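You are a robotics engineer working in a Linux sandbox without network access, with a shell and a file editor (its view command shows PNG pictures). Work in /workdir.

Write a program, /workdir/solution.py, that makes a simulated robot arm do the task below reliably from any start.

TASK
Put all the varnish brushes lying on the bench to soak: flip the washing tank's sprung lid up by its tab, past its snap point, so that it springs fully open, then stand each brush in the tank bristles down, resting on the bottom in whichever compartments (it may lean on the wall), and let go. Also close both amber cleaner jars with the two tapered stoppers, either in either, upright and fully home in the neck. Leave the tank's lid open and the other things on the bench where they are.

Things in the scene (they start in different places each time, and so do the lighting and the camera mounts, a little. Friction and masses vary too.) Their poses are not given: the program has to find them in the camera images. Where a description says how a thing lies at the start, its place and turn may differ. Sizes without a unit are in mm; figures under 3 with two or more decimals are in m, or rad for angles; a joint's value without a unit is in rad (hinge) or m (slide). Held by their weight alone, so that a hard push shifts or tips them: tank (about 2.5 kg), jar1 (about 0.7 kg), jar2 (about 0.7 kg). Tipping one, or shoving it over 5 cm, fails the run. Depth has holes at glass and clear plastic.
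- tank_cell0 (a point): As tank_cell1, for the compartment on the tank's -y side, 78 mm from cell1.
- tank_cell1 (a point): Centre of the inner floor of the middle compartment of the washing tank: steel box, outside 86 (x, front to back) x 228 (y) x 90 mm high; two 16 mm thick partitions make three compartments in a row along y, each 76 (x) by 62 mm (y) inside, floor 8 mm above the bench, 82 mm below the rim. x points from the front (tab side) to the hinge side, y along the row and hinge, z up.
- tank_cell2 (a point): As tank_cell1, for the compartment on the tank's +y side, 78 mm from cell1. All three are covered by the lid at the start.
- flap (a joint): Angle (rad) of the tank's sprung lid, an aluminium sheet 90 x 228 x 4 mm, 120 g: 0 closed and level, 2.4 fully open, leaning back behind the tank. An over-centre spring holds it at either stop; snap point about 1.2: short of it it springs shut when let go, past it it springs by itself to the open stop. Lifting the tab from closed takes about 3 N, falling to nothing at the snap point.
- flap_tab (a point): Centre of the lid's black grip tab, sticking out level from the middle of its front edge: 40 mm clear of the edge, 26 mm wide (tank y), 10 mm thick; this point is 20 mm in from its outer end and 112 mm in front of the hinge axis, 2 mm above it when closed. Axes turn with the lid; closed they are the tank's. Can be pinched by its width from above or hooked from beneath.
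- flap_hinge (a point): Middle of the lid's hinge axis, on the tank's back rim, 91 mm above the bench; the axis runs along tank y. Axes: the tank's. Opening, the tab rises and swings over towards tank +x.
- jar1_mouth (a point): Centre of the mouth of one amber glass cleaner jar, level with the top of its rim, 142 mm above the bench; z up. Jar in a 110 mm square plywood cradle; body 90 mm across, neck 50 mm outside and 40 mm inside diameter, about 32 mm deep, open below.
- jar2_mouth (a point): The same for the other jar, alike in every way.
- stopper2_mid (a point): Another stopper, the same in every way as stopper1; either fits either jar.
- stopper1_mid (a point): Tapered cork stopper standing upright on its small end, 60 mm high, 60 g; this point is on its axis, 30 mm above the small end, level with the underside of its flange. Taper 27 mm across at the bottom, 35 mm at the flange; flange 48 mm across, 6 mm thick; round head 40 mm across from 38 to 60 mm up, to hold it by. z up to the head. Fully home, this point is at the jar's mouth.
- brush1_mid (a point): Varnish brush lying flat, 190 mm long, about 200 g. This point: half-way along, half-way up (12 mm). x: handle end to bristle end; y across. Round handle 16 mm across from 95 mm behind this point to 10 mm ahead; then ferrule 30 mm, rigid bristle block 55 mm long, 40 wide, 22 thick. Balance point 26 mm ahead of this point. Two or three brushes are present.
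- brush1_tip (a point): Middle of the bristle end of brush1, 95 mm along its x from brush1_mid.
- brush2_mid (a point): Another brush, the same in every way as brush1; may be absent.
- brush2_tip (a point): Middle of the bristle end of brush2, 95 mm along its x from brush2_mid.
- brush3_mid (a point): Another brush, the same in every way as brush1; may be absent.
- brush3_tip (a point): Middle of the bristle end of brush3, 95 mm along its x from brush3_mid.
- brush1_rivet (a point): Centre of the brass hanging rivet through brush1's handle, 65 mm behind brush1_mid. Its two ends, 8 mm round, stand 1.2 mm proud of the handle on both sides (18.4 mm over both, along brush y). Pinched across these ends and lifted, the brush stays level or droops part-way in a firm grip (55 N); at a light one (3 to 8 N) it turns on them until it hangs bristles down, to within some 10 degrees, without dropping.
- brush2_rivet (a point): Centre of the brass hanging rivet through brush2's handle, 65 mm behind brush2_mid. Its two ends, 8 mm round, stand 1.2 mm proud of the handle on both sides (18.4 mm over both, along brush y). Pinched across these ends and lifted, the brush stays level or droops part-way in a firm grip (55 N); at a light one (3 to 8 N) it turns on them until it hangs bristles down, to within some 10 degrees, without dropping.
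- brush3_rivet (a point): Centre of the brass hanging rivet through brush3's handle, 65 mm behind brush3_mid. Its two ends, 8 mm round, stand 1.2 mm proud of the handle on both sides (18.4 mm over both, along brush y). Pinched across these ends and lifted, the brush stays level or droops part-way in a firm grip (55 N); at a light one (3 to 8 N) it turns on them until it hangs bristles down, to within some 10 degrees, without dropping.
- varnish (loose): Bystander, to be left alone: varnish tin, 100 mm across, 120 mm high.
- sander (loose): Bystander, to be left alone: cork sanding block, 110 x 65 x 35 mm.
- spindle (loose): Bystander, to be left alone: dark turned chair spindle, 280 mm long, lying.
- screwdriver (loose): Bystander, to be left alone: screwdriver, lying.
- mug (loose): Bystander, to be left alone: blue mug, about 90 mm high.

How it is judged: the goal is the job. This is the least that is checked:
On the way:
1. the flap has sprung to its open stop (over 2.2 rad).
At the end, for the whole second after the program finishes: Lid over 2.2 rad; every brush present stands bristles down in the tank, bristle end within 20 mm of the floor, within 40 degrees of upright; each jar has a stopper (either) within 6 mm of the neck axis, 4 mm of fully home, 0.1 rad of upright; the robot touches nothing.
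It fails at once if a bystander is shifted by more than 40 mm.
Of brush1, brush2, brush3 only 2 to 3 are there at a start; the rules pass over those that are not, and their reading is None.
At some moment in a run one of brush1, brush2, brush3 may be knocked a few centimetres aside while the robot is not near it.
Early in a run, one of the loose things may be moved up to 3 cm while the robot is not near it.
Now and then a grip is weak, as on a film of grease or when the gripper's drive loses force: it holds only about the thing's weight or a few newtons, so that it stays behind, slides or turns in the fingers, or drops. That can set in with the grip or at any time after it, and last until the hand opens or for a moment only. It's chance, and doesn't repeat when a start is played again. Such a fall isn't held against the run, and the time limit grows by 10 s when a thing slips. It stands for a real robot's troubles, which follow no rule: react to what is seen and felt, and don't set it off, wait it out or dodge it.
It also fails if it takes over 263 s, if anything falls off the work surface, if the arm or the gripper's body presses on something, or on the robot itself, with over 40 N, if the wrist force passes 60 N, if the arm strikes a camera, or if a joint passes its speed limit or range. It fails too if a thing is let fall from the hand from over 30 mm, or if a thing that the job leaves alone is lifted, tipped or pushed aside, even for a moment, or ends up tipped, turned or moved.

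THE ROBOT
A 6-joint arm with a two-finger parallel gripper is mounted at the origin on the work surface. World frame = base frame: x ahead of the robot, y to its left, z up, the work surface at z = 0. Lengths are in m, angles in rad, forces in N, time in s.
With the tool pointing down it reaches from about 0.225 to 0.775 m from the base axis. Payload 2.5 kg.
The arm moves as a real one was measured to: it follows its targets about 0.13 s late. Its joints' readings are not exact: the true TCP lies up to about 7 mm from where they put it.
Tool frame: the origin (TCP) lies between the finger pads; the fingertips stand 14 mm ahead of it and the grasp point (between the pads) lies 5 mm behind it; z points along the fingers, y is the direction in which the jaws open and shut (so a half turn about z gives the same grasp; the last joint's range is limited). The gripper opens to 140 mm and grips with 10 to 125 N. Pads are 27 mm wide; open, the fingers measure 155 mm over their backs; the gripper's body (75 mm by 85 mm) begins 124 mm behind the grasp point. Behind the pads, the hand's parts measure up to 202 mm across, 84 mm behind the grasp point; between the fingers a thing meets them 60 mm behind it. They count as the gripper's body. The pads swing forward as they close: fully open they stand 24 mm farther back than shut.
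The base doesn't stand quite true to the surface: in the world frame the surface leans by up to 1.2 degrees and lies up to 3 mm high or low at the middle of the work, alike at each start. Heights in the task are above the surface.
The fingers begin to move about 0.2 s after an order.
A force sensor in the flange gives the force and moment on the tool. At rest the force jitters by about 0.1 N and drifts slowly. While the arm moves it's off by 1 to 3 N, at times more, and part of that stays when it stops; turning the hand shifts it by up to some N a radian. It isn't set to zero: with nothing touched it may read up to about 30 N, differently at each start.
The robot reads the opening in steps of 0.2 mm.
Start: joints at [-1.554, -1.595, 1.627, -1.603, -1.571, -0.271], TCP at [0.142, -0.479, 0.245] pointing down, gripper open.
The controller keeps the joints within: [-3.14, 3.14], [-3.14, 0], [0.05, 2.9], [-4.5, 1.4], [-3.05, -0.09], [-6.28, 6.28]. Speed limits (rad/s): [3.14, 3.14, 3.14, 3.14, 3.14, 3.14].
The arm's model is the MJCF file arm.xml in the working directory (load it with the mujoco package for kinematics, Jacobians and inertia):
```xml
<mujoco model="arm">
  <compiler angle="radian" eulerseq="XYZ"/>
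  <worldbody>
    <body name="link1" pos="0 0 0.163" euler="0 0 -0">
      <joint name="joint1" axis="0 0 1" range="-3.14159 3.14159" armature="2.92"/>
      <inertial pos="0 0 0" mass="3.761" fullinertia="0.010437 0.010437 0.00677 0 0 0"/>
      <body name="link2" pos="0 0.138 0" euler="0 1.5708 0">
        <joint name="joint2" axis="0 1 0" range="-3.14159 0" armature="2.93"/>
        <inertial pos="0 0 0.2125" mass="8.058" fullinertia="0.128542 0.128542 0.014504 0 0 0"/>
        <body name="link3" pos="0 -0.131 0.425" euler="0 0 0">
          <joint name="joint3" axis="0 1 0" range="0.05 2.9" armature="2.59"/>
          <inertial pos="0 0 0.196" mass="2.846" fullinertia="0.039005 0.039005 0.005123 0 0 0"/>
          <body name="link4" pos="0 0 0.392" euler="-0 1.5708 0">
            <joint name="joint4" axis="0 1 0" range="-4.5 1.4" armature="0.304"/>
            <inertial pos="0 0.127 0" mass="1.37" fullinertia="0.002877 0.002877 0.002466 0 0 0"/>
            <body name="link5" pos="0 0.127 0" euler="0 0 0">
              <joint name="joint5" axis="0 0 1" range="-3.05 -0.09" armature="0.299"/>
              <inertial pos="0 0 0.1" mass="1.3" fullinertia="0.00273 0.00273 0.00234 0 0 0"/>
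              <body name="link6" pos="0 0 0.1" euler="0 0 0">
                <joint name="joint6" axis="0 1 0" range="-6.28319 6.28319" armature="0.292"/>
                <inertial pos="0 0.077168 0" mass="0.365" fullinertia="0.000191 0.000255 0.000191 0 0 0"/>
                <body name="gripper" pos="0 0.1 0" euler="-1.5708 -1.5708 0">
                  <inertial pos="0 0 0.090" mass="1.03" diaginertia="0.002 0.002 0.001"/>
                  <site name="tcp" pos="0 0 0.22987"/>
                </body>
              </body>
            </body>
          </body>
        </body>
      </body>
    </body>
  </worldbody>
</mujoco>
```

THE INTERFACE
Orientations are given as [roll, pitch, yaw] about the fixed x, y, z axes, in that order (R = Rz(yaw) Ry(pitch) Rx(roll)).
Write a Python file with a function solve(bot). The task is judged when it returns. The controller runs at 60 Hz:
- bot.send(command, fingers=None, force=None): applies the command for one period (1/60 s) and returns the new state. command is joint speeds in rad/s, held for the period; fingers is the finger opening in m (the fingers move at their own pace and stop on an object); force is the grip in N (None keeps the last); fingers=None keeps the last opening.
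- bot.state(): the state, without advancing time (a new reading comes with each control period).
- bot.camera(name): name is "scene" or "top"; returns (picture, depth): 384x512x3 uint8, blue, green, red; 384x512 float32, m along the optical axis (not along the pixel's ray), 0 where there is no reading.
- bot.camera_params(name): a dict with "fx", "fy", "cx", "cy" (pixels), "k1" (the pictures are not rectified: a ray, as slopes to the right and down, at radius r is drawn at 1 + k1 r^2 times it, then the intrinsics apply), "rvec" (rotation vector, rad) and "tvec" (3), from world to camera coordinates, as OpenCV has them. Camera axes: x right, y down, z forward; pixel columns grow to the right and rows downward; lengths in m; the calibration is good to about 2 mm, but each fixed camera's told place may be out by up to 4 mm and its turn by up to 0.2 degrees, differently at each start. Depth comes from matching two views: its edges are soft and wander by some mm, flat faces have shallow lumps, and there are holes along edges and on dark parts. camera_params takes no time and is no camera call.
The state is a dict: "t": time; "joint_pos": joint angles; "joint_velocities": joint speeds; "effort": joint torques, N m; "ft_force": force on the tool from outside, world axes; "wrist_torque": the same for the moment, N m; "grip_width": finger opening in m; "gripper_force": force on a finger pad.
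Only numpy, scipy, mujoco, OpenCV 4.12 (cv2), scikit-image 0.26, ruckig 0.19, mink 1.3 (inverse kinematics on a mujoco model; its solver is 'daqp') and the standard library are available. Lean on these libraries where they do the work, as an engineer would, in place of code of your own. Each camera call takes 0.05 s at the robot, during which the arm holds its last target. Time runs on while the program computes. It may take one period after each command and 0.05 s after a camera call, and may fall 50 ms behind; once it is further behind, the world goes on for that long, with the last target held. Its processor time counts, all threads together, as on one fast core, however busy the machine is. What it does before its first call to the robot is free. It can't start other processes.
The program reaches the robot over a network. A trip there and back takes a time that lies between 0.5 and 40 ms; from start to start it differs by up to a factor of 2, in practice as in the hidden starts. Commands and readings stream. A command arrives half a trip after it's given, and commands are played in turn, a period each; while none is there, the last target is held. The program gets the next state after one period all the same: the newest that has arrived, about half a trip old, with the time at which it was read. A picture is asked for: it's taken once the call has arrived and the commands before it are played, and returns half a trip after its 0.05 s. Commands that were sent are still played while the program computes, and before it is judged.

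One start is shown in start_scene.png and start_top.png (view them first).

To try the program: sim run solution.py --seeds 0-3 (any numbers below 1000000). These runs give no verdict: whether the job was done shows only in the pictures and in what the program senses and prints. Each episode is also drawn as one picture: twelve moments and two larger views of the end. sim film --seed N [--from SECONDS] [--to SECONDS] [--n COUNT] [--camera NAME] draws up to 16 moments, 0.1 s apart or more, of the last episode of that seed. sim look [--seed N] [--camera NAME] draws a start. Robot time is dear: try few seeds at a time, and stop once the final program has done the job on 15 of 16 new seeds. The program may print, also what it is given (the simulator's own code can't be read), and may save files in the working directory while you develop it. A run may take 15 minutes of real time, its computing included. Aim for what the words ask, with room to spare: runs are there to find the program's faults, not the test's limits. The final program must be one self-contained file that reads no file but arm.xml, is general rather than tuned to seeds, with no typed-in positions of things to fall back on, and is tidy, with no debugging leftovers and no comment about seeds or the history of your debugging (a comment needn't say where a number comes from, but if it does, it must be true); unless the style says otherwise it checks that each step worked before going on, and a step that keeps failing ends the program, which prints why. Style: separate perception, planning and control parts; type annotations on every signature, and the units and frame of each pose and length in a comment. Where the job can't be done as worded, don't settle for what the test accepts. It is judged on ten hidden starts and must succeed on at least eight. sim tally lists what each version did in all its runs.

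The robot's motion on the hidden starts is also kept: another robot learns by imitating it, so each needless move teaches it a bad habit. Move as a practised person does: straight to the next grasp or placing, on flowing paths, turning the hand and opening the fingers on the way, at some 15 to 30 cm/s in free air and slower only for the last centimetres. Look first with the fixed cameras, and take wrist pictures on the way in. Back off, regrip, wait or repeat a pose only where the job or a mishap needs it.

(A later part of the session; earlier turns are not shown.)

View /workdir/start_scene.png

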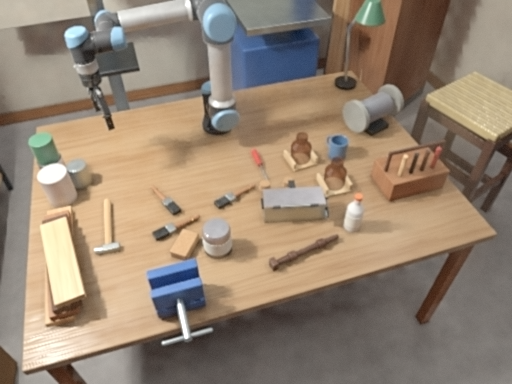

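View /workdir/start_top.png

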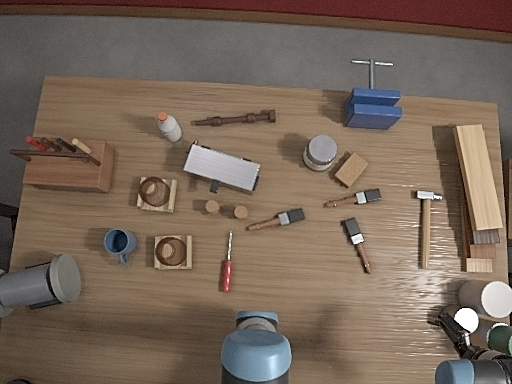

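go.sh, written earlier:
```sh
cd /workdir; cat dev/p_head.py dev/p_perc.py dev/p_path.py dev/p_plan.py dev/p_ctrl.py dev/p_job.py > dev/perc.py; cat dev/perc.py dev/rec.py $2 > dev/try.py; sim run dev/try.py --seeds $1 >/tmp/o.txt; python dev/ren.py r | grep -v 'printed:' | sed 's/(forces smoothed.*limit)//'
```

```bash
cd /workdir && wc -l dev/p_*.py && cat dev/p_head.py dev/p_perc.py
```

```bash
cd /workdir && cat dev/p_path.py dev/p_plan.py
```

```bash
cd /workdir && cat dev/p_ctrl.py; cat dev/go.sh dev/nom.py dev/edit.py dev/common.py
```

```bash
cd /workdir && cat dev/p_job.py; cat dev/inj_drop.py dev/inj_rim.py dev/rec.py
```

```text
  168 dev/p_ctrl.py
  137 dev/p_head.py
  436 dev/p_job.py
   85 dev/p_path.py
  454 dev/p_perc.py
  266 dev/p_plan.py
 1546 total
"""Open the washing tank, stand the brushes in it, and close the two jars.

Units are m, rad, N and s throughout. Two frames are used:

* world frame: the robot's base frame, in which the cameras' poses and the arm's model are given.
* bench frame: the world frame levelled, so that z is the height above the bench. Everything
  that is seen or planned is in this frame.

The file has four parts: perception, planning, control, and the job that ties them together.
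"""
from __future__ import annotations

from collections import deque
from dataclasses import dataclass, replace
from itertools import permutations, product
from typing import Any, Callable, Iterable, Iterator, Sequence

import cv2
import mink
import mujoco
import numpy as np
import ruckig
from scipy import ndimage
from scipy.spatial.transform import Rotation

Array = np.ndarray
DOWN = np.array([0.0, 0.0, -1.0])

# The tank; m, in the tank frame: origin on the bench under its middle, x towards the hinge.
LID_TOP = 0.095
LID_HALF = (0.045, 0.114)  # along x and y
RIM_HEIGHT = 0.090
TANK_FLOOR = 0.008
CELLS = np.array([0.078, 0.0, -0.078])  # y of the compartments' middles
HINGE = np.array([0.047, 0.0, 0.091])
TAB_RADIUS = 0.112  # from the hinge axis to the tab's middle
LID_OPEN = 2.4  # rad

# A jar; m, heights above the bench.
JAR_MOUTH = 0.142
JAR_PROFILE = ((0.012, 0.045), (0.095, 0.045), (0.110, 0.025), (JAR_MOUTH, 0.025))  # (height, radius)

# A stopper and a brush; m, back along the axis from the tip (the small end, the bristles' end).
STOPPER_SEAT = 0.030  # the flange's underside
STOPPER_LENGTH = 0.060
BRUSH_BLOCK = 0.085  # bristles and ferrule
BRUSH_RIVET = 0.160
BRUSH_LENGTH = 0.190
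BRUSH_HALF_THICK = 0.011  # across the block

# The bench's lean in the world frame (dz/dx, dz/dy), averaged over many depth pictures.
BENCH_LEAN = np.array([-0.0002, 0.0070])


class JobFailed(Exception):
    """A step that cannot be done, or that keeps failing."""


def heading(yaw: float) -> Array:
    """Level unit vector at `yaw` rad from the x axis."""
    return np.array([np.cos(yaw), np.sin(yaw), 0.0])


def bearing(vector: Array) -> float:
    """The angle (rad) of `vector` about z from the x axis."""
    return float(np.arctan2(vector[1], vector[0]))


def circle(radius: float, height: float, count: int = 32) -> Array:
    """Points (count, 3) of a level circle about a thing's z axis; m, in its frame."""
    angles = np.linspace(0, 2 * np.pi, count, endpoint=False)
    return np.column_stack([radius * np.cos(angles), radius * np.sin(angles), np.full(count, height)])


def patch(xs: tuple[float, float], ys: tuple[float, float], height: float) -> Array:
    """Points (n, 3) about 6 mm apart over a level rectangle; m, in a thing's frame."""
    x, y = np.meshgrid(*(np.linspace(a, b, int((b - a) / 0.006) + 1) for a, b in (xs, ys)))
    return np.column_stack([x.ravel(), y.ravel(), np.full(x.size, height)])


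@dataclass(frozen=True, eq=False)
class Place:
    """An upright frame: origin `pos` (m, bench frame), turned by `yaw` (rad) about z."""

    pos: Array
    yaw: float = 0.0

    @property
    def axes(self) -> Array:
        """Its axes, as columns, in the bench frame."""
        return np.column_stack([heading(self.yaw), heading(self.yaw + np.pi / 2), -DOWN])

    def to_bench(self, local: Array | Sequence[float]) -> Array:
        """Points (..., 3) in m, from this frame to the bench frame."""
        return self.pos + np.asarray(local) @ self.axes.T

    def to_local(self, points: Array) -> Array:
        """Points (..., 3) in m, from the bench frame to this frame."""
        return (points - self.pos) @ self.axes


@dataclass(frozen=True, eq=False)
class Thing:
    """A brush or a stopper: its `tip` (m, bench frame), the end that has to go down, and its unit `axis` towards it.

    `ready` says that it is as at the start: a brush flat on the bench, a stopper standing on its tip.
    `on_edge` says that a brush rests on the narrow side of its block.
    """

    tip: Array
    axis: Array
    length: float  # m
    ready: bool = True
    on_edge: bool = False

    def at(self, back: float | Array) -> Array:
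        """The points (m, bench frame) on the axis `back` m from the tip."""
        return self.tip - np.multiply.outer(back, self.axis)

    def outline(self) -> Array:
        """Points (m, bench frame) round about it."""
        return (self.at(np.linspace(0, self.length, 5))[:, None] + circle(0.018, 0.0, 6)).reshape(-1, 3)

    def covers(self, points: Array) -> Array:
        """Which of `points` (n, 3; m, bench frame), being on top of things, are on this one or its blurred edge."""
        backs = np.linspace(0, self.length, 20)
        spine, radii = self.at(backs), np.where(backs < BRUSH_BLOCK, 0.031, 0.018)
        near = (np.abs(points[:, :2] - spine[10, :2]).max(1) < 0.14) & (points[:, 2] < spine[:, 2].max() + 0.035)
        near[near] = (np.linalg.norm(points[near, None, :2] - spine[:, :2], axis=2) < radii).any(1)
        return near


def open_lid_points(tank: Place) -> Array:
    """Points (m, bench frame) over the lid and its tab at the open stop."""
    sheet = np.vstack([patch((0.02, 0.09), (-0.11, 0.11), 0.0), patch((0.09, 0.132), (-0.012, 0.012), 0.0)])
    return tank.to_bench(HINGE + Rotation.from_euler("y", LID_OPEN - np.pi).apply(sheet))


# ======================================================================================
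# Perception: pictures in, places in the bench frame out
# ======================================================================================

TALLEST = 0.225  # m; anything higher above the bench is the robot


class Camera:
    """A fixed camera, with its pose in the bench frame."""

    def __init__(self, params: dict[str, Any], depth: Array) -> None:
        """Take the told pose, then correct its tilt and height so that the bench in `depth` (m) is z = 0."""
        self.focal = np.array([params["fx"], params["fy"]])
        self.principal = np.array([params["cx"], params["cy"]])
        self.k1 = params["k1"]
        self.axes = Rotation.from_rotvec(params["rvec"]).as_matrix().T  # camera to bench
        self.pos = -self.axes @ np.asarray(params["tvec"])  # m

        rows, cols = np.indices(depth.shape, dtype=np.float32)
        matrix = np.array([[params["fx"], 0, params["cx"]], [0, params["fy"], params["cy"]], [0, 0, 1]])
        slopes = cv2.undistortPoints(np.dstack([cols, rows]).reshape(-1, 1, 2), matrix, np.array([self.k1, 0, 0, 0]))
        rays = np.dstack([slopes.reshape(*depth.shape, 2), np.ones(depth.shape)])

        plane = self._bench_plane((self.pos + (rays * depth[..., None])[::2, ::2] @ self.axes.T).reshape(-1, 3))
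        self.axes = Rotation.from_rotvec([-plane[1], plane[0], 0]).as_matrix() @ self.axes
        height = self.pos[2] - plane @ [*self.pos[:2], 1]
        self.pos = np.array([*(self.pos[:2] + BENCH_LEAN * height), height])
        self.rays = (rays @ self.axes.T).astype(np.float32)  # bench frame, per m of depth

    @staticmethod
    def _bench_plane(points: Array) -> Array:
        """(a, b, c) of z = a x + b y + c through the bench's share of `points` (m, world frame)."""
        x, y, z = points.T
        near = (x > 0.1) & (x < 0.9) & (np.abs(y) < 0.6) & (np.abs(z) < 0.03)
        design, z = np.column_stack([x[near], y[near], np.ones(near.sum())]), z[near]
        keep = np.ones(len(z), bool)
        for band in (0.012, 0.007, 0.006, 0.006):
            plane = np.linalg.lstsq(design[keep], z[keep], rcond=None)[0]
            keep = np.abs(design @ plane - z) < band
        return plane

    def project(self, points: Array) -> Array:
        """Pixels (..., 2) as (column, row) of `points` (..., 3; m, bench frame)."""
        local = (points - self.pos) @ self.axes
        slopes = local[..., :2] / local[..., 2:]
        return slopes * (1 + self.k1 * (slopes ** 2).sum(-1, keepdims=True)) * self.focal + self.principal

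    def at_height(self, mask: Array, height: float) -> Array:
        """Where the rays of the masked pixels cross `height` (m): points (n, 3) in m, bench frame."""
        rays = self.rays[mask].astype(float)
        return self.pos + rays * ((height - self.pos[2]) / rays[:, 2:])


class View:
    """One picture with its depth, as points in the bench frame."""

    def __init__(self, camera: Camera, picture: Array, depth: Array) -> None:
        self.camera = camera
        self.colour = picture.astype(np.float32)
        self.holes = depth <= 0
        self.hidden = np.zeros_like(self.holes)
        smooth = cv2.medianBlur(depth, 3)
        self.points = camera.pos.astype(np.float32) + camera.rays * smooth[..., None]  # m
        x, y = self.points[..., 0], self.points[..., 1]
        self._has_depth = smooth > 0
        self.valid = self._has_depth & (x > 0.12) & (x < 0.95) & (np.abs(y) < 0.7)
        self.height = np.where(self.valid, self.points[..., 2], np.float32(0))  # m
        blue, green, red = cv2.split(cv2.blur(self.colour, (3, 3)))
        self.warmth = (red - blue) / (red + blue + 1)  # 0 for grey, about 0.25 for wood
        self.light = (blue + green + red) / 3
        bench = self.valid & (np.abs(self.height) < 0.005)
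        self.bench_warmth = float(np.median(self.warmth[bench][::8]))
        self.light /= np.median(self.light[bench][::8])  # 1 for the bench
        self.grey = self.warmth < 0.5 * self.bench_warmth

    def sample(self, image: Array, points: Array) -> Array:
        """Values of `image` where `points` (..., 3; m, bench frame) are drawn."""
        pixels = self.camera.project(points).astype(np.float32).reshape(-1, points.shape[-2], 2)
        values = cv2.remap(image, pixels, None, cv2.INTER_LINEAR, borderMode=cv2.BORDER_REPLICATE)
        return values.reshape(points.shape[:-1] + image.shape[2:])

    def hide(self, wrist: Array, tcp: Array, opening: float) -> None:
        """Leave out the robot: all that is high up, and the hand from `wrist` to `tcp` (m, bench frame)."""
        robot = ((self.points[..., 2] > TALLEST) & self._has_depth).astype(np.uint8)
        for centre in np.linspace(tcp, wrist, 12):
            radius = max(0.05, opening / 2 + 0.035) * self.camera.focal[0] / np.linalg.norm(centre - self.camera.pos)
            cv2.circle(robot, self.camera.project(centre).round().astype(int).tolist(), int(radius), 1, -1)
        self.hidden = cv2.dilate(robot, cv2.getStructuringElement(cv2.MORPH_ELLIPSE, (13, 13))).astype(bool)
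        self.valid &= ~self.hidden
        self.height[self.hidden] = 0.0

    def shows(self, points: Array) -> bool:
        """Whether the robot hides none of `points` (n, 3; m, bench frame)."""
        return not self.sample(self.hidden.view(np.uint8), points).any()

    def wood_apart_from(self, things: Sequence[Thing]) -> Array:
        """Mask of the wood and cork that stands up from the bench, less `things`."""
        mask = (self.height > 0.006) & ~self.grey
        for thing in things:
            mask[mask] = ~thing.covers(self.points[mask])
        return mask

    def between(self, low: float, high: float) -> Array:
        """Mask of the pixels from `low` to `high` m above the bench."""
        return (self.height > low) & (self.height < high)


def blobs(mask: Array, opening: int, least: int) -> Iterator[Array]:
    """Masks of the patches of `mask` that are `opening` pixels thick and hold `least` pixels."""
    disc = cv2.getStructuringElement(cv2.MORPH_ELLIPSE, (opening, opening))
    opened = cv2.morphologyEx(mask.astype(np.uint8), cv2.MORPH_OPEN, disc)
    count, labels, stats, _ = cv2.connectedComponentsWithStats(opened, connectivity=4)
    return (labels == k for k in range(1, count) if stats[k, cv2.CC_STAT_AREA] >= least)


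def bounding_box(points: Array) -> tuple[Place, float, float]:
    """Smallest level box round `points` (m, bench frame): its frame on the bench, x the long way; length, width in m."""
    centre, (length, width), degrees = cv2.minAreaRect(points[:, :2].astype(np.float32))
    yaw = np.radians(degrees) + (np.pi / 2 if width > length else 0.0)
    return Place(np.array([*centre, 0.0]), yaw), max(length, width), min(length, width)


def line_edge(start: Sequence[float], end: Sequence[float], height: float) -> Array:
    """Edge samples, rows of (x, y, z, normal x, normal y), along a level line; m, in a thing's frame."""
    run = np.subtract(end, start)
    length = np.linalg.norm(run)
    xy = np.linspace(start, end, int(length / 0.005) + 1)
    return np.column_stack([xy, np.tile([height, run[1] / length, -run[0] / length], (len(xy), 1))])


def placed(local: Array, origins: Array, yaws: Array) -> Array:
    """`local` points (n, 3) of a thing at each of k `origins` and `yaws`: (k, n, 3); m, bench frame."""
    return origins[:, None] + local @ Rotation.from_rotvec(np.outer(yaws, [0, 0, -1])).as_matrix()


def edge_strength(view: View, edges: Array, origins: Array, yaws: Array) -> Array:
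    """The colour step summed over `edges`, for a thing at each of `origins` (m, bench frame) and `yaws` (rad)."""
    across = 0.002 * np.column_stack([edges[:, 3:], np.zeros(len(edges))])
    sides = np.vstack([edges[:, :3] + across, edges[:, :3] - across])
    outer, inner = np.split(view.sample(view.colour, placed(sides, origins, yaws)), 2, axis=1)
    return np.linalg.norm(outer - inner, axis=2).sum(1)


def fit_edges(view: View, guess: Place, edges: Array, reach: float, turn: float) -> Place:
    """The place, about `reach` m and `turn` rad from `guess` at most, that puts `edges` on the strongest colour steps."""
    steps = np.linspace(-1, 1, 5)
    grid = np.stack(np.meshgrid(steps, steps, steps if turn else [0.0]), -1).reshape(-1, 3)
    for scale in (1.0, 0.45, 0.2, 0.09):
        origins = guess.pos + grid * [reach, reach, 0] * scale
        yaws = guess.yaw + grid[:, 2] * turn * scale
        best = np.argmax(edge_strength(view, edges, origins, yaws))
        guess = Place(origins[best], yaws[best])
    return guess


def lid_edges() -> Array:
    """Edge samples of the closed lid; m, tank frame."""
    x, y = LID_HALF
    corners = [(-x, -y), (-x, y), (x, y), (x, -y)]
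    return np.vstack([line_edge(corners[k - 1], corners[k], LID_TOP) for k in range(4)])


def find_closed_tank(view: View) -> Place | None:
    """The tank's frame (origin on the bench under its middle), from its closed lid."""
    x, y = LID_HALF
    tab = patch((-x - 0.030, -x - 0.015), (-0.006, 0.006), LID_TOP)
    for mask in blobs(view.between(LID_TOP - 0.012, LID_TOP + 0.012) & view.grey, 13, 1000):
        box, length, width = bounding_box(view.camera.at_height(mask, LID_TOP))
        if abs(length - 2 * y) < 0.03 and abs(width - 2 * x) < 0.025:
            ways = [Place(box.pos, box.yaw + side * np.pi / 2) for side in (-1, 1)]
            guess = max(ways, key=lambda way: view.sample(view.height, way.to_bench(tab)).mean())
            return fit_edges(view, guess, lid_edges(), 0.005, 0.05)
< truncated lines 318-342 >
...F[1]
    lid = tank.to_local(open_lid_points(tank))[::9]
    walls = [patch((-0.03, 0.03), (side, side), RIM_HEIGHT) for side in (-0.039, 0.039)]
    floors = [patch((0.0, 0.02), (cell - 0.015, cell + 0.015), TANK_FLOOR)[::3] for cell in CELLS]
    guess = fit_heights(view, tank, np.vstack([lid, *walls, *floors]), 0.032)
    top_x, top_z = HINGE[0] - 0.092 * np.cos(LID_OPEN), HINGE[2] + 0.092 * np.sin(LID_OPEN)
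    edges = np.vstack([line_edge((top_x, -y), (top_x, y), top_z), line_edge((-x, -y), (-x, y), RIM_HEIGHT)]
                      + [line_edge((-0.035, side), (0.035, side), RIM_HEIGHT) for side in (-y, -0.047, -0.031, 0.031, 0.047, y)])
    return fit_edges(view, guess, edges, 0.005, 0.04)


def lid_is_shut(view: View, tank: Place) -> bool:
    """Whether the compartments are covered."""
    cells = np.vstack([patch((-0.02, 0.01), (y - 0.02, y + 0.02), LID_TOP) for y in CELLS])
    return bool(np.mean(np.abs(view.sample(view.height, tank.to_bench(cells)) - LID_TOP) < 0.009) > 0.7)


def lid_is_open(view: View, tank: Place) -> bool:
    """Whether the lid is seen at its open stop."""
    sheet = open_lid_points(tank)
    return bool(np.median(np.abs(view.sample(view.height, sheet) - sheet[:, 2])) < 0.008)


def cells_in_use(view: View, tank: Place) -> list[bool]:
    """For each compartment, whether a wooden handle rises steeply out of it."""
    used = [False] * len(CELLS)
    for mask in blobs(view.between(0.105, TALLEST) & ~view.grey, 1, 12):
        points = tank.to_local(view.points[mask])
        points = points[np.argsort(points[:, 2])]
        end = points[-5:].mean(0)
        base = points[np.argsort(np.abs(points[:, 0]))[:len(points) // 2]].mean(0)
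        cell = int(np.argmin(np.abs(base[1] - CELLS)))
        if abs(base[0]) < 0.09 and abs(base[1]) < 0.16: DBG.append((cell, base.round(3), end.round(3), len(points)))  # DBG
        if abs(base[0]) < 0.075 and abs(base[1] - CELLS[cell]) < 0.045 and end[2] > 0.142 and abs(end[0]) < 0.1:
            used[cell] = True
    return used


def in_reach(point: Array) -> bool:
    """Whether the hand, pointing down, can get to `point` (m, bench frame)."""
    return bool(0.225 < np.hypot(point[0], point[1]) < 0.775)


def find_jars(view: View) -> list[Array]:
    """The jars' axes on the bench (m, bench frame), from the holes that glass leaves in the depth."""
    camera = view.camera
    body = np.vstack([circle(radius, height) for height, radius in JAR_PROFILE])
    jars = []
    for mask in blobs(view.holes & ~view.hidden, 5, 250):
        rim = view.holes & cv2.dilate(mask.view(np.uint8), np.ones((3, 3))).astype(bool)
        mask = ndimage.binary_fill_holes(rim)
        foot = camera.at_height(mask, 0.055).mean(0) * [1, 1, 0]
        seen = np.argwhere(mask).mean(0)[::-1]
        for _ in range(3):
            outline = cv2.moments(cv2.convexHull(camera.project(foot + body).astype(np.float32)))
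            drawn = np.array([outline["m10"], outline["m01"]]) / outline["m00"]
            ends = camera.project(foot + [[0, 0, 0.055], [1e-3, 0, 0.055], [0, 1e-3, 0.055]])
            foot[:2] += 1e-3 * np.linalg.solve((ends[1:] - ends[0]).T, seen - drawn)
        if 0.8 < mask.sum() / outline["m00"] < 1.2 and in_reach(foot):
            jars.append(foot)
    return jars


def jar_is_closed(view: View, jar: Array) -> bool:
    """Whether a stopper's top is seen at its seated height over the jar at `jar` (m, bench frame)."""
    seated = JAR_MOUTH + STOPPER_LENGTH - STOPPER_SEAT
    top = jar + np.vstack([circle(radius, seated, 12) for radius in (0.004, 0.009)])
    return bool(abs(np.median(view.sample(view.height, top)) - seated) < 0.008)


def find_upright_stoppers(view: View) -> list[Thing]:
    """The stoppers that stand on the bench. One that stands on its head looks the same from above."""
    rings = ((0.020, STOPPER_LENGTH), (0.024, 0.036))
    edges = np.vstack([np.column_stack([circle(radius, height), circle(1.0, 0.0)[:, :2]]) for radius, height in rings])
    stoppers = []
    for mask in blobs(view.between(STOPPER_LENGTH - 0.012, STOPPER_LENGTH + 0.010) & ~view.grey, 5, 35):
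        points = view.camera.at_height(mask, STOPPER_LENGTH)
        guess = Place(points.mean(0) * [1, 1, 0])
        _, length, width = bounding_box(points)
        around = view.sample(view.height, guess.to_bench(circle(0.034, 0.03)))
        if (length < 0.052 and width > 0.016 and np.median(around) < 0.025 and in_reach(guess.pos)
                and abs(np.percentile(view.height[mask], 75) - STOPPER_LENGTH) < 0.006):
            stoppers.append(Thing(fit_edges(view, guess, edges, 0.004, 0.0).pos, DOWN, STOPPER_LENGTH))
    return stoppers


def find_lying_stoppers(view: View, fresh: Array) -> list[Thing]:
    """The stoppers that lie on the bench, among the `fresh` pixels."""
    # Outline about the stopper's middle, x towards the tip.
    edges = np.vstack([line_edge((0.030, -0.012), (0.030, 0.012), 0.008), line_edge((-0.030, -0.018), (-0.030, 0.018), 0.008)]
                      + [line_edge((a, side * ra), (b, side * rb), 0.0) for side in (-1, 1)
                         for a, ra, b, rb in ((0.003, 0.0171, 0.029, 0.0136), (-0.029, 0.020, -0.009, 0.020),
                                              (-0.006, 0.024, 0.0, 0.024))])
    inside = np.vstack([patch((-0.026, -0.001), (-0.016, 0.016), 0.01), patch((0.005, 0.026), (-0.01, 0.01), 0.01)])
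    outside = np.vstack([patch((0.008, 0.030), (y, y), 0.0) for y in (-0.022, 0.022)])
    stoppers = []
    for mask in blobs(fresh & view.between(0.026, 0.056), 7, 90):
        points = view.camera.at_height(mask, 0.034)
        box, length, width = bounding_box(points)
        if not (0.04 < length < 0.08 and 0.022 < width < 0.06 and in_reach(box.pos)
                and np.percentile(view.height[mask], 80) > 0.0385):
            continue
        middle = np.array([*points.mean(0)[:2], 0.024])
        fits = [fit_edges(view, Place(middle + 0.003 * heading(yaw), yaw), edges, 0.003, 0.15)
                for yaw in np.radians(np.arange(0, 360, 24))]

        def merit(fit: Place) -> float:
            bulk = [np.minimum(view.sample(view.height, fit.to_bench(part)), 0.035).mean() for part in (inside, outside)]
            return edge_strength(view, edges, fit.pos[None], np.array([fit.yaw]))[0] * (bulk[0] - 0.5 * bulk[1])

        best = max(fits, key=merit)
        DBG.append(('lying', length, width, sorted([(round(merit(f) * 10), round(np.degrees(f.yaw))) for f in fits])[-5:]))  # DBG
        stoppers.append(Thing(best.to_bench([0.030, 0, 0]), heading(best.yaw), STOPPER_LENGTH, ready=False))
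    return stoppers


def find_flat_brushes(view: View) -> list[Thing]:
    """The brushes that lie flat on the bench."""
    # Parts about the middle of the grey block, x towards the tip.
    to_tip = 0.044
    ferrule = patch((-0.035, -0.017), (-0.012, 0.012), BRUSH_HALF_THICK)
    bristles = patch((-0.003, 0.037), (-0.012, 0.012), BRUSH_HALF_THICK)
    handle = patch((-0.136, -0.051), (-0.006, 0.006), 0.008)
    turns = np.radians(np.r_[-8:9, 172:189])
    low = cv2.dilate(view.between(0.012, 0.036).view(np.uint8), np.ones((5, 5))).astype(bool)
    brushes = []
    for mask in blobs(low & (view.height < 0.036) & view.grey, 5, 130):
        points = view.camera.at_height(mask, BRUSH_HALF_THICK + 0.007)
        spread, directions = np.linalg.eigh(np.cov(points[:, :2].T))
        width, length = np.sqrt(12 * spread)
        yaws = bearing(directions[:, 1]) + turns
        middles = np.tile([*points.mean(0)[:2], BRUSH_HALF_THICK], (len(yaws), 1))
        heights = view.sample(view.height, placed(handle, middles, yaws))
        ridge = np.maximum(1 - np.abs(heights - 0.019) / 0.019, 0).mean(1)
        shine = (view.sample(view.light, placed(ferrule, middles, yaws)).mean(1)
                 / view.sample(view.light, placed(bristles, middles, yaws)).mean(1))
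        best = np.argmax(ridge * (shine > 1))
        DBG.append(('flat', *np.round([length * 1e3, width * 1e3, shine[best], ridge[best], np.percentile(heights[best], 35) * 1e3], 2), middles[0].round(2)))  # DBG
        if (0.068 < length < 0.10 and 0.028 < width < 0.05 and shine[best] > 1.25
                and ridge[best] > 0.35 and np.percentile(heights[best], 35) < 0.020):
            # The handle's ridge and the block's outline each give a heading; take one in between.
            axis = heading(yaws[best] - 0.4 * ((turns[best] + np.pi / 2) % np.pi - np.pi / 2))
            brushes.append(Thing(middles[best] + to_tip * axis, axis, BRUSH_LENGTH))
    return brushes


def find_stray_brush(view: View, fresh: Array) -> Thing | None:
    """A brush on its side, propped up or on top of something: a straight run of `fresh` handle, ferrule, bristles."""
    crest = cv2.dilate(view.height, np.ones((5, 5)))
    joints = cv2.dilate(fresh.view(np.uint8), np.ones((3, 3))).astype(bool) & view.grey & (view.height > 0.012)
    if not joints.any():
        return None
    rays = view.camera.rays[joints].astype(float)
    seeds = view.camera.pos + rays * ((crest[joints] - view.camera.pos[2]) / rays[:, 2])[:, None]
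    seeds = seeds[::len(seeds) // 200 + 1]
    origins, yaws = np.repeat(seeds, 90, axis=0), np.tile(np.radians(np.arange(0, 360, 4)), len(seeds))

    # Parts about the joint of handle and ferrule, x towards the tip; short, to allow for a slope.
    handle = patch((-0.078, -0.004), (-0.004, 0.004), 0.0)
    score = view.sample(fresh.astype(np.float32), placed(handle, origins, yaws)).mean(1)
    origins, yaws, score = origins[score > 0.7], yaws[score > 0.7], score[score > 0.7]
    if not len(score):
        return None
    ferrule, bristles = patch((0.003, 0.021), (-0.007, 0.007), 0.0), patch((0.036, 0.066), (-0.007, 0.007), 0.0)
    score += view.sample(view.grey.astype(np.float32), placed(np.vstack([ferrule, bristles]), origins, yaws)).mean(1)
    bright, dark = (view.sample(view.light, placed(part, origins, yaws)).mean(1) for part in (ferrule, bristles))
    score += 0.5 * np.clip(bright / dark - 1, -1, 1)
    spine = patch((-0.078, 0.066), (0.0, 0.0), 0.0)
    heights = view.sample(crest, placed(spine, origins, yaws))
    line = np.polyfit(spine[:, 0], heights.T, 1)
    score -= np.abs(heights - np.outer(line[0], spine[:, 0]) - line[1][:, None]).mean(1) / 0.02
    score -= (heights - view.sample(view.height, placed(spine, origins, yaws))).mean(1) / 0.025
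    DBG.append(('stray', score.max()))  # DBG
    if score.max() < 1.55:
        return None

    best = np.argmax(score)
    alike = (score > score[best] - 0.06) & (np.linalg.norm(origins - origins[best], axis=1) < 0.015)
    frame = Place(origins[alike].mean(0), float(np.angle(np.exp(1j * yaws[alike]).sum())))
    stations = patch((-0.07, -0.015), (0.0, 0.0), 0.0)
    slope, level = np.polyfit(stations[:, 0], view.sample(crest, frame.to_bench(stations)), 1)
    middle = level - 0.04 * slope - 0.007  # height of the axis 40 mm behind the joint
    slope = 0.0 if -0.1 < slope < 0.3 else slope - 0.1  # a level handle reads about 0.1, being tapered
    heights = np.maximum(middle + slope * np.array([0.04, -0.03]), BRUSH_HALF_THICK)
    rays = frame.to_bench([[0.0, 0, 0], [-0.07, 0, 0]]) - view.camera.pos
    joint, behind = view.camera.pos + rays * ((heights - view.camera.pos[2]) / rays[:, 2])[:, None]
    axis = (joint - behind) / np.linalg.norm(joint - behind)
    block_top = np.median(view.sample(crest, frame.to_bench(patch((0.02, 0.06), (0.0, 0.0), 0.0))))
    rise = block_top - middle - 0.08 * slope  # of the block above the axis
    DBG.append((slope, middle, rise))  # DBG
    return Thing(joint + BRUSH_BLOCK * axis, axis, BRUSH_LENGTH, ready=False, on_edge=bool(rise > 0.0185))


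def brush_has_moved(view: View, brush: Thing) -> bool:
    """Whether `view` shows bare bench where the grey block of the flat `brush` should be."""
    block = Place(brush.tip, bearing(brush.axis)).to_bench(patch((-0.077, -0.007), (-0.012, 0.012), 0.008))
    bare = (view.sample(view.warmth, block) > 0.7 * view.bench_warmth) & (view.sample(view.height, block) < 0.03)
    return bool(bare.mean() > 0.15)


def hang_angle(view: View, pivot: Place) -> float | None:
    """The angle (rad from plumb, towards x of `pivot`) at which a brush hangs from its rivet at `pivot`."""
    x, y, z = pivot.to_local(view.points[view.valid & view.grey]).T
    radius = np.hypot(x, z)
    block = (np.abs(y) < 0.016) & (radius > 0.080) & (radius < 0.142) & (z < -0.05)
    if block.sum() < 15:
        return None
    face = BRUSH_HALF_THICK * np.sign(pivot.to_local(view.camera.pos)[0])
    return float(np.median(np.arctan2(x[block], -z[block]) - face / radius[block]))


class Eyes:
    """The two cameras, and the shape of the bench's load as the top one last saw each part of it."""

    def __init__(self, bot: Any) -> None:
        self._bot = bot
        self._cameras: dict[str, Camera] = {}
        self._first: View | None = None
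        self._tops: Array | None = None  # a point per pixel of the top camera; m, bench frame
        self._scenery: Array | None = None  # per pixel, the height (m) of the wood that is no part of the job

    def _view(self, name: str) -> View:
        picture, depth = self._bot.camera(name)
        if name not in self._cameras:
            self._cameras[name] = Camera(self._bot.camera_params(name), depth)
        return View(self._cameras[name], picture, depth)

    def from_front(self) -> View:
        """A view from the scene camera."""
        return self._view("scene")

    def from_above(self, wrist: Array, tcp: Array, opening: float) -> View:
        """A top view without the robot, whose hand reaches from `wrist` to `tcp` (m, bench frame)."""
        view = self._view("top")
        view.hide(wrist, tcp, opening)
        if self._tops is None:
            self._first, self._tops = view, np.zeros_like(view.points)
        np.copyto(self._tops, view.points, where=view.valid[..., None])
        return view

    def align(self, tank: Place) -> None:
        """Shift the front camera so that it sees the closed lid where the top one does."""
        view = self.from_front()
        view.camera.pos += tank.pos - follow_closed_tank(view, tank).pos

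    def fresh(self, view: View, known: Sequence[Thing]) -> Array:
        """Mask of the wood and cork in top view `view` that is neither scenery of the first view nor `known`."""
        if self._scenery is None:
            things = find_flat_brushes(self._first) + find_upright_stoppers(self._first)
            self._scenery = self._first.height * self._first.wood_apart_from(things)
        return view.wood_apart_from(known) & (view.height > self._scenery + 0.009)

    def tops(self) -> Array:
        """Points (n, 3; m, bench frame) on top of whatever stands on the bench."""
        points = self._tops[::2, ::2].reshape(-1, 3)
        return points[(points[:, 2] > 0.008) & (np.hypot(points[:, 0], points[:, 1]) > 0.2)].astype(float)
DBG = []  # DBG
```

```text

# ======================================================================================
# Planning: places in, hand poses and paths out
#
# A hand pose is (x, y, z, yaw, tilt, roll). x, y, z: the TCP; m, bench frame. yaw: the heading
# of the tool's x axis, which is square to the way the jaws open. tilt: the turn about the jaws'
# axis from pointing straight down, positive when the fingers point along the heading. roll: a
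# further turn about the heading. The angles are in rad.
# ======================================================================================

FINGERTIP = 0.014  # ahead of the TCP, m
PAD_HALF = 0.0135  # half a pad's width, m
LIGHT_GRIP = 10.0  # N; the lightest there is, so that things can turn and give in the fingers
FIRM_GRIP = 40.0  # N
FREE_SPEED = 0.28  # m/s
TURN_LEVER = 0.17  # m of path that a rad of turning counts for


def hand_pose(tcp: Array | Sequence[float], yaw: float, tilt: float = 0.0, roll: float = 0.0) -> Array:
    """Hand pose from the TCP (m, bench frame) and three angles (rad)."""
    return np.array([*tcp, yaw, tilt, roll])


def hand_axes(pose: Array) -> Array:
    """The tool frame's axes, as columns, in the bench frame."""
    return Rotation.from_euler("ZXY", [pose[3], pose[5], -pose[4]]).as_matrix() * [1, -1, -1]


def shifted(pose: Array, offset: Array | Sequence[float]) -> Array:
    """`pose` moved by `offset` (m, bench frame)."""
    return pose + [*offset, 0.0, 0.0, 0.0]


@dataclass(frozen=True)
class Waypoint:
    """A hand pose, the `speed` (m/s) on the way to it, and how far from it (m) its corner is rounded."""

    pose: Array
    speed: float = FREE_SPEED
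    blend: float = 0.05


class Path:
    """Straight runs between waypoints with rounded corners, and the speed allowed along them."""

    def __init__(self, start: Array, waypoints: Sequence[Waypoint]) -> None:
        metric = np.array([1, 1, 1, TURN_LEVER, 1.5 * TURN_LEVER, 1.5 * TURN_LEVER])
        corners = np.array([start] + [w.pose for w in waypoints])
        runs = np.diff(corners, axis=0)
        lengths = np.maximum(np.linalg.norm(runs * metric, axis=1), 1e-9)
        t = np.linspace(0, 1, 13)[1:, None]
        poses, speeds = [start[None]], [[waypoints[0].speed]]
        for k, waypoint in enumerate(waypoints):
            corner, last = waypoint.pose, k == len(waypoints) - 1
            left = np.linalg.norm((corner - poses[-1][-1]) * metric)
            before = 0.0 if last else min(waypoint.blend, left)
            enter = corner - runs[k] * before / lengths[k]
            poses.append(poses[-1][-1] + t * (enter - poses[-1][-1]))
            speeds.append(np.full(len(t), waypoint.speed))
            if not last:
                share = max(0.5, 1 - waypoints[k + 1].blend / lengths[k + 1]) if k + 2 < len(waypoints) else 1.0
                leave = corner + runs[k + 1] * min(waypoint.blend / lengths[k + 1], share)
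                poses.append((1 - t) ** 2 * enter + 2 * t * (1 - t) * corner + t ** 2 * leave)
                speeds.append(np.linspace(waypoint.speed, waypoints[k + 1].speed, len(t)))
        self._poses, limits = np.vstack(poses), np.concatenate(speeds)
        keep = np.r_[True, np.linalg.norm(np.diff(self._poses, axis=0) * metric, axis=1) > 1e-7]
        self._poses, limits = self._poses[keep], limits[keep]
        steps = np.diff(self._poses, axis=0) * metric
        gaps = np.linalg.norm(steps, axis=1)
        self._marks = np.r_[0.0, np.cumsum(gaps)]
        self.length = float(self._marks[-1])
        bends = np.linalg.norm(np.diff(steps / gaps[:, None], axis=0), axis=1) * 2 / (gaps[1:] + gaps[:-1])
        limits[1:-1] = np.minimum(limits[1:-1], np.sqrt(1.4 / (bends + 1e-9)))
        for k in reversed(range(len(gaps))):
            limits[k] = min(limits[k], np.sqrt(limits[k + 1] ** 2 + 1.0 * gaps[k]))
        self._limits = limits

    def pose_at(self, distance: float) -> Array:
        """The hand pose `distance` m along the path."""
        return np.array([np.interp(distance, self._marks, column) for column in self._poses.T])

    def speed_limit(self, distance: float) -> float:
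        """The speed (m/s) to aim for `distance` m along the path, looking a little ahead."""
        here = np.interp(distance, self._marks, self._limits)
        return float(max(min(here, np.interp(distance + 0.08 * here, self._marks, self._limits)), 0.005))


@dataclass(frozen=True, eq=False)
class Hold:
    """How a thing sits in the hand.

    `point` (m, tool frame) is the gripped point of its axis. From there its tip is `reach` m away, at
    `angle` rad from the tool's z axis towards its x axis. It stays within `radius` m of that line.
    """

    point: Array
    reach: float
    angle: float
    radius: float

    @property
    def axis(self) -> Array:
        """Unit vector towards the tip, tool frame."""
        return np.array([np.sin(self.angle), 0.0, np.cos(self.angle)])

    def pose(self, tip: Array, yaw: float, slope: float = 0.0, roll: float = 0.0) -> Array:
        """The hand pose that puts the tip at `tip` (m, bench frame), the axis `slope` rad from plumb towards `yaw`."""
        pose = hand_pose(tip, yaw, slope - self.angle, roll)
        return shifted(pose, -hand_axes(pose) @ (self.point + self.reach * self.axis))

    def shape(self) -> Array:
        """Points (n, 3) round the thing; m, tool frame."""
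        rings = np.vstack([circle(self.radius, 0.0, 16), circle(self.radius / 2, 0.0, 8)])
        rings = Rotation.from_euler("y", self.angle).apply(rings)
        return (self.point + np.outer(np.linspace(0, self.reach, 8), self.axis) + rings[:, None]).reshape(-1, 3)


@dataclass(frozen=True, eq=False)
class Grasp:
    """A way to take `thing`: come to hand pose `pose`, `opening` m open, and close to `width` m with `grip` N."""

    thing: Thing
    pose: Array
    opening: float
    width: float
    grip: float
    hold: Hold
    gap: float  # to the nearest other thing, m
    hangs: bool = False  # the thing swings down about the grip as it is lifted


@dataclass(frozen=True, eq=False)
class Plan:
    """A grasp, and the hand's `yaw` (rad) for putting the thing in place, or else the hand pose for laying it aside."""

    grasp: Grasp
    yaw: float
    lay_down: Array | None = None


def nearest_yaw(wanted: float, current: float, period: float = np.pi) -> float:
    """The yaw (rad) equal to `wanted`, give or take `period`, that is closest to `current` and in the wrist's range."""
    options = wanted + period * np.arange(-8, 9)
    options = options[np.abs(options) < 4.7]
    return float(options[np.argmin(np.abs(options - current))])


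def lowest_tcp(pose: Array, opening: float) -> float:
    """The TCP height (m) at which the fingertips just clear the bench, turned as in `pose` and `opening` m open."""
    return 0.0025 + float(np.abs(hand_axes(pose)[2]) @ [PAD_HALF, opening / 2 + 0.008, FINGERTIP])


def hand_boxes(opening: float) -> Array:
    """The hand as boxes, rows of (half size x, half size y, from z, to z); m, tool frame, at `opening` m."""
    half = opening / 2
    return np.array([[PAD_HALF, half + 0.008, -0.021, FINGERTIP],
                     [PAD_HALF, half + 0.014, -0.046, -0.021],
                     [0.018, half + 0.032, -0.096, -0.046],
                     [0.022, max(half + 0.032, 0.064), -0.130, -0.096],
                     [0.045, 0.050, -0.330, -0.129]])


def clearance(pose: Array, opening: float, obstacles: Array) -> float:
    """Least gap (m, 0.05 at most) between the hand at `pose` and things with tops at `obstacles` (m, bench frame)."""
    axes = hand_axes(pose)
    lean = -0.15 * axes[:2, 2]
    tops = obstacles[np.linalg.norm(obstacles[:, :2] - pose[:2] - lean, axis=1) < 0.12 + np.linalg.norm(lean)]
    columns = np.vstack([tops[tops[:, 2] > drop] + drop * DOWN for drop in np.arange(0, 0.2, 0.012)])
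    local = (columns - pose[:3]) @ axes
    gaps = [np.linalg.norm(np.maximum(np.abs(local - [0, 0, (low + high) / 2]) - [x, y, (high - low) / 2], 0), axis=1)
            for x, y, low, high in hand_boxes(opening)]
    return float(np.min(gaps, initial=0.05))


def transit(start: Array, goal: Array, opening: float, obstacles: Array, rise: float,
            hold: Hold | None = None) -> list[Waypoint]:
    """The two corners of a low arch from hand pose `start` to at least `rise` m above hand pose `goal`.

    The hand is `opening` m open and carries `hold`; `obstacles` are tops of things (m, bench frame).
    """
    cell, margin, headroom = 0.005, 0.015, 0.033
    grid = np.zeros((400, 400), np.float32)  # heights from -1 m to 1 m in x and y

    def index(points: Array) -> tuple[Array, Array]:
        return tuple(np.clip(points[:, :2] / cell + 200.5, 0, 399).astype(int).T)

    np.maximum.at(grid, index(obstacles), obstacles[:, 2])
    grid = ndimage.maximum_filter(grid, 2 * round(margin / cell) + 1)
    shape = np.vstack([np.stack(np.meshgrid(np.linspace(-x, x, 5), np.linspace(-y, y, 9), np.linspace(low, high, 4)),
                                -1).reshape(-1, 3) for x, y, low, high in hand_boxes(opening)]
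                      + ([hold.shape()] if hold else []))
    shares = np.linspace(0, 1, 41)
    needed = np.zeros(len(shares))
    for k, share in enumerate(shares):
        pose = start + share * (goal - start)
        offsets = shape @ hand_axes(pose).T
        needed[k] = headroom + np.max(grid[index(pose[:3] + offsets)] - offsets[:, 2])

    # The lowest straight run that stays above `needed` and does not dive too steeply.
    firsts = max(needed[0], start[2]) + np.arange(0, 0.16, 0.01)
    lasts = ((needed - np.outer(firsts, 1 - shares))[:, 1:] / shares[1:]).max(1)
    lasts = np.maximum(np.maximum(lasts, goal[2] + rise), firsts - 0.7 * np.linalg.norm((goal - start)[:2]))
    best = np.argmin(firsts + lasts)
    return [Waypoint(shifted(start, [0, 0, firsts[best] - start[2]])),
            Waypoint(shifted(goal, [0, 0, lasts[best] - goal[2]]))]


def lid_arc(tank: Place, yaw_now: float) -> list[Array]:
    """Hand poses, pointing down, that keep the pads on the tab from shut to well past the snap point."""
    yaw, radius, above = nearest_yaw(tank.yaw, yaw_now), TAB_RADIUS + 0.006, 0.002
    return [hand_pose(tank.to_bench(HINGE + [above * np.sin(a) - radius * np.cos(a), 0,
                                             radius * np.sin(a) + above * np.cos(a) + 0.002]), yaw)
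            for a in np.linspace(0, 1.5, 16)]


def look_out(pose: Array, turn: float) -> Array:
    """A hand pose `turn` rad round the base from hand pose `pose`, where the arm hides other things from above."""
    return hand_pose(0.42 * heading(np.clip(bearing(pose) + turn, -1.25, 1.0)) - 0.22 * DOWN, pose[3])


def next_stopper(stoppers: Sequence[Thing], jars: Sequence[Array], tcp: Array) -> list[tuple[Thing, Array]]:
    """The pairs of a stopper and a jar to begin with, the shortest round from `tcp` first; m, bench frame."""
    def length(order: tuple[Sequence[Thing], Sequence[Array]]) -> float:
        stops = [tcp] + [stop for stopper, jar in zip(*order) for stop in (stopper.tip, jar)]
        return float(np.linalg.norm(np.diff(stops, axis=0)[:, :2], axis=1).sum())

    return [(s[0], j[0]) for s, j in sorted(product(permutations(stoppers), permutations(jars)), key=length)]


class Planner:
    """Chooses grasps for an arm at `joints` (rad) and hand pose `pose`, among tops of things at `obstacles`."""

    LEAST_GAP = 0.003  # m

    def __init__(self, model: mujoco.MjModel, joints: Array, pose: Array, obstacles: Array) -> None:
        self._model, self._joints, self._pose, self._obstacles = model, joints, pose, obstacles

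    def _others(self, thing: Thing) -> Array:
        """The obstacles (m, bench frame) apart from `thing`."""
        return self._obstacles[~thing.covers(self._obstacles)]

    def _grasps(self, thing: Thing, backs: Sequence[float], leans: Sequence[float], openings: Sequence[float],
                width: float, grip: float, rolls: Sequence[float] = (0.0,)) -> Iterator[Grasp]:
        """The grasps that have room, in the order of the options.

        They are `backs` m from the tip, with the fingers pointing `leans` rad towards it and rolled by
        `rolls` rad, and come in `openings` m open; `width` (m) and `grip` (N) are those of the closed hand.
        """
        others = self._others(thing)
        if abs(thing.axis[2]) < 0.95:
            headings = [bearing(thing.axis)]
        else:
            headings = self._pose[3] + np.radians(sorted(range(-165, 181, 15), key=abs))
        for roll, lean, back, towards, opening in product(rolls, leans, backs, headings, openings):
            yaw = nearest_yaw(towards, self._pose[3])
            pose = hand_pose(thing.at(back), yaw, lean * np.sign(np.cos(yaw - towards)), roll)
            lift = max(lowest_tcp(pose, opening) - pose[2], 0.0)
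            pose = shifted(pose, -lift * (DOWN + np.tan(roll) * heading(yaw + np.pi / 2)))
            point, axis = np.array([thing.at(back) - pose[:3], thing.axis]) @ hand_axes(pose)
            if point[2] < FINGERTIP - 0.0035 and (gap := clearance(pose, opening, others)) > self.LEAST_GAP:
                hold = Hold(point, back, float(np.arctan2(axis[0], axis[2])), 0.025)
                yield Grasp(thing, pose, opening, width, grip, hold, gap)

    def _can_do(self, grasp: Grasp, end: Array) -> bool:
        """Whether the whole arm can go to `grasp` and on to hand pose `end`, clear of itself and of things."""
        others = self._others(grasp.thing)
        path = Path(self._pose, transit(self._pose, grasp.pose, grasp.opening, others, 0.05) + [Waypoint(grasp.pose, blend=0)]
                    + transit(grasp.pose, end, grasp.opening, others, 0.13, grasp.hold) + [Waypoint(end)])
        arm = mink.Configuration(self._model, self._joints)
        task = mink.FrameTask("tcp", "site", position_cost=1.0, orientation_cost=0.3)
        limits = [mink.ConfigurationLimit(self._model, min_distance_from_limits=0.15)]
        tall = others[others[:, 2] > 0.04]
        for distance in np.arange(0, path.length + 0.02, 0.02):
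            pose = path.pose_at(distance)
            task.set_target(mink.SE3.from_rotation_and_translation(mink.SO3.from_matrix(hand_axes(pose)), pose[:3]))
            speeds = mink.solve_ik(arm, [task], 1.0, "daqp", damping=1e-6, limits=limits)
            arm.integrate_inplace(speeds, 1.0)
            elbow = arm.q[2]
            if (np.abs(speeds).max() > 0.16 or not 0.3 < elbow < 2.55
                    or np.linalg.norm(arm.data.site_xpos[0] - pose[:3]) > 0.008):
                return False
            for joint in arm.data.xpos[4:7]:
                above = np.maximum(joint[2] - tall[:, 2], 0)
                if joint[2] < 0.1 or np.hypot(np.linalg.norm(tall[:, :2] - joint[:2], axis=1), above).min() < 0.09:
                    return False
        return True

    def _turn_upright(self, grasps: Iterable[Grasp], tip: Array) -> Plan | None:
        """The first of `grasps` with which the hand can stand the thing on `tip` (m, bench frame)."""
        for grasp, turn in product(grasps, np.radians(sorted(range(-150, 181, 30), key=abs))):
            yaw = nearest_yaw(grasp.pose[3] + turn, grasp.pose[3], 2 * np.pi)
            end = grasp.hold.pose(tip, yaw)
            if clearance(end, grasp.opening, self._others(grasp.thing)) > 0.005 and self._can_do(grasp, end):
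                return Plan(grasp, yaw)
        return None

    def _lay_aside(self, grasps: Iterable[Grasp]) -> Plan | None:
        """The first of `grasps` with which the hand can lay the thing down in the open, its tip towards the base."""
        for grasp in grasps:
            others, hold = self._others(grasp.thing), grasp.hold
            slope = np.copysign(np.pi / 2, hold.angle)
            roll = grasp.pose[5] - np.copysign(0.8, grasp.pose[5]) * grasp.thing.on_edge  # enough to topple it
            spots = [Place(radius * heading(angle), angle)
                     for radius in (0.33, 0.4) for angle in np.arange(-1.0, 0.7, 0.15)]
            for spot in sorted(spots, key=lambda place: np.linalg.norm(place.pos - grasp.thing.tip)):
                x, y, _ = spot.to_local(others).T
                if np.any((x > -0.04) & (x < grasp.thing.length + 0.08) & (np.abs(y) < 0.065)):
                    continue
                yaw = nearest_yaw(spot.yaw + np.pi * (slope > 0), grasp.pose[3], 2 * np.pi)
                end = hold.pose(spot.pos - 0.024 * DOWN, yaw, slope, roll)
                end[2] = max(end[2], lowest_tcp(end, grasp.opening))
                if clearance(end, grasp.opening, others) > 0.01 and self._can_do(grasp, end):
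                    return Plan(grasp, yaw, end)
        return None

    def pinch_rivet(self, brush: Thing, tank: Place) -> Plan | None:
        """Let a flat brush swing down about its rivet; the hand is narrowed or tilted only where room is short."""
        if brush.ready:
            for grasp in self._grasps(brush, [BRUSH_RIVET], (0, 0.25, -0.25, 0.5, -0.5), (0.042, 0.032), 0.0175, LIGHT_GRIP):
                # Friction on the rivet leaves the bristles trailing a little.
                hold = replace(grasp.hold, angle=np.copysign(0.11, grasp.hold.angle), radius=0.035)
                return Plan(replace(grasp, hold=hold, hangs=True), nearest_yaw(tank.yaw, grasp.pose[3]))
        return None

    def move_brush(self, brush: Thing) -> Plan | None:
        """Take a brush firmly by the handle, to lay it flat where its rivet can be pinched."""
        return self._lay_aside(self._grasps(brush, (0.105, 0.125, 0.15), (0, -0.3, 0.3, -0.6, 0.6), (0.042, 0.03),
                                            0.0135, FIRM_GRIP, (0, 0.2, -0.2, 0.45, -0.45)))

    def take_stopper(self, stopper: Thing, foot: Array) -> Plan | None:
        """Take a standing stopper by the head, the hand turned no further than room here and at `foot` asks."""
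        if not stopper.ready:
            return None
        others, best = self._others(stopper), None
        for opening in (0.066, 0.056):
            for grasp in self._grasps(stopper, [0.054], [0.0], [opening], 0.0382, LIGHT_GRIP):
                seated = shifted(grasp.hold.pose(foot, grasp.pose[3]), [0, 0, 0.005])
                far = others[np.linalg.norm(others[:, :2] - foot[:2], axis=1) > 0.05]
                grasp = replace(grasp, gap=min(grasp.gap, clearance(seated, opening, far)))
                if grasp.gap > 0.012:
                    return Plan(grasp, grasp.pose[3])
                if grasp.gap > (best.gap if best else self.LEAST_GAP):
                    best = grasp
        return best and Plan(best, best.pose[3])

    def turn_stopper(self, stopper: Thing, foot: Array) -> Plan | None:
        """Take a fallen stopper and turn the wrist to stand it at `foot` (m, bench frame), or lay it aside."""
        if stopper.axis[2] > 0.9:
            return self._lay_aside(self._grasps(stopper, [0.004], [0.8], [0.06], 0.030, LIGHT_GRIP))
        return (self._turn_upright(self._grasps(stopper, [0.060], (0.75, 0.5), (0.066, 0.056), 0.0382, LIGHT_GRIP), foot)
                or self._lay_aside(self._grasps(stopper, [0.033], (0, -0.35, 0.35, -0.7), (0.07, 0.06), 0.047, LIGHT_GRIP)))
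```

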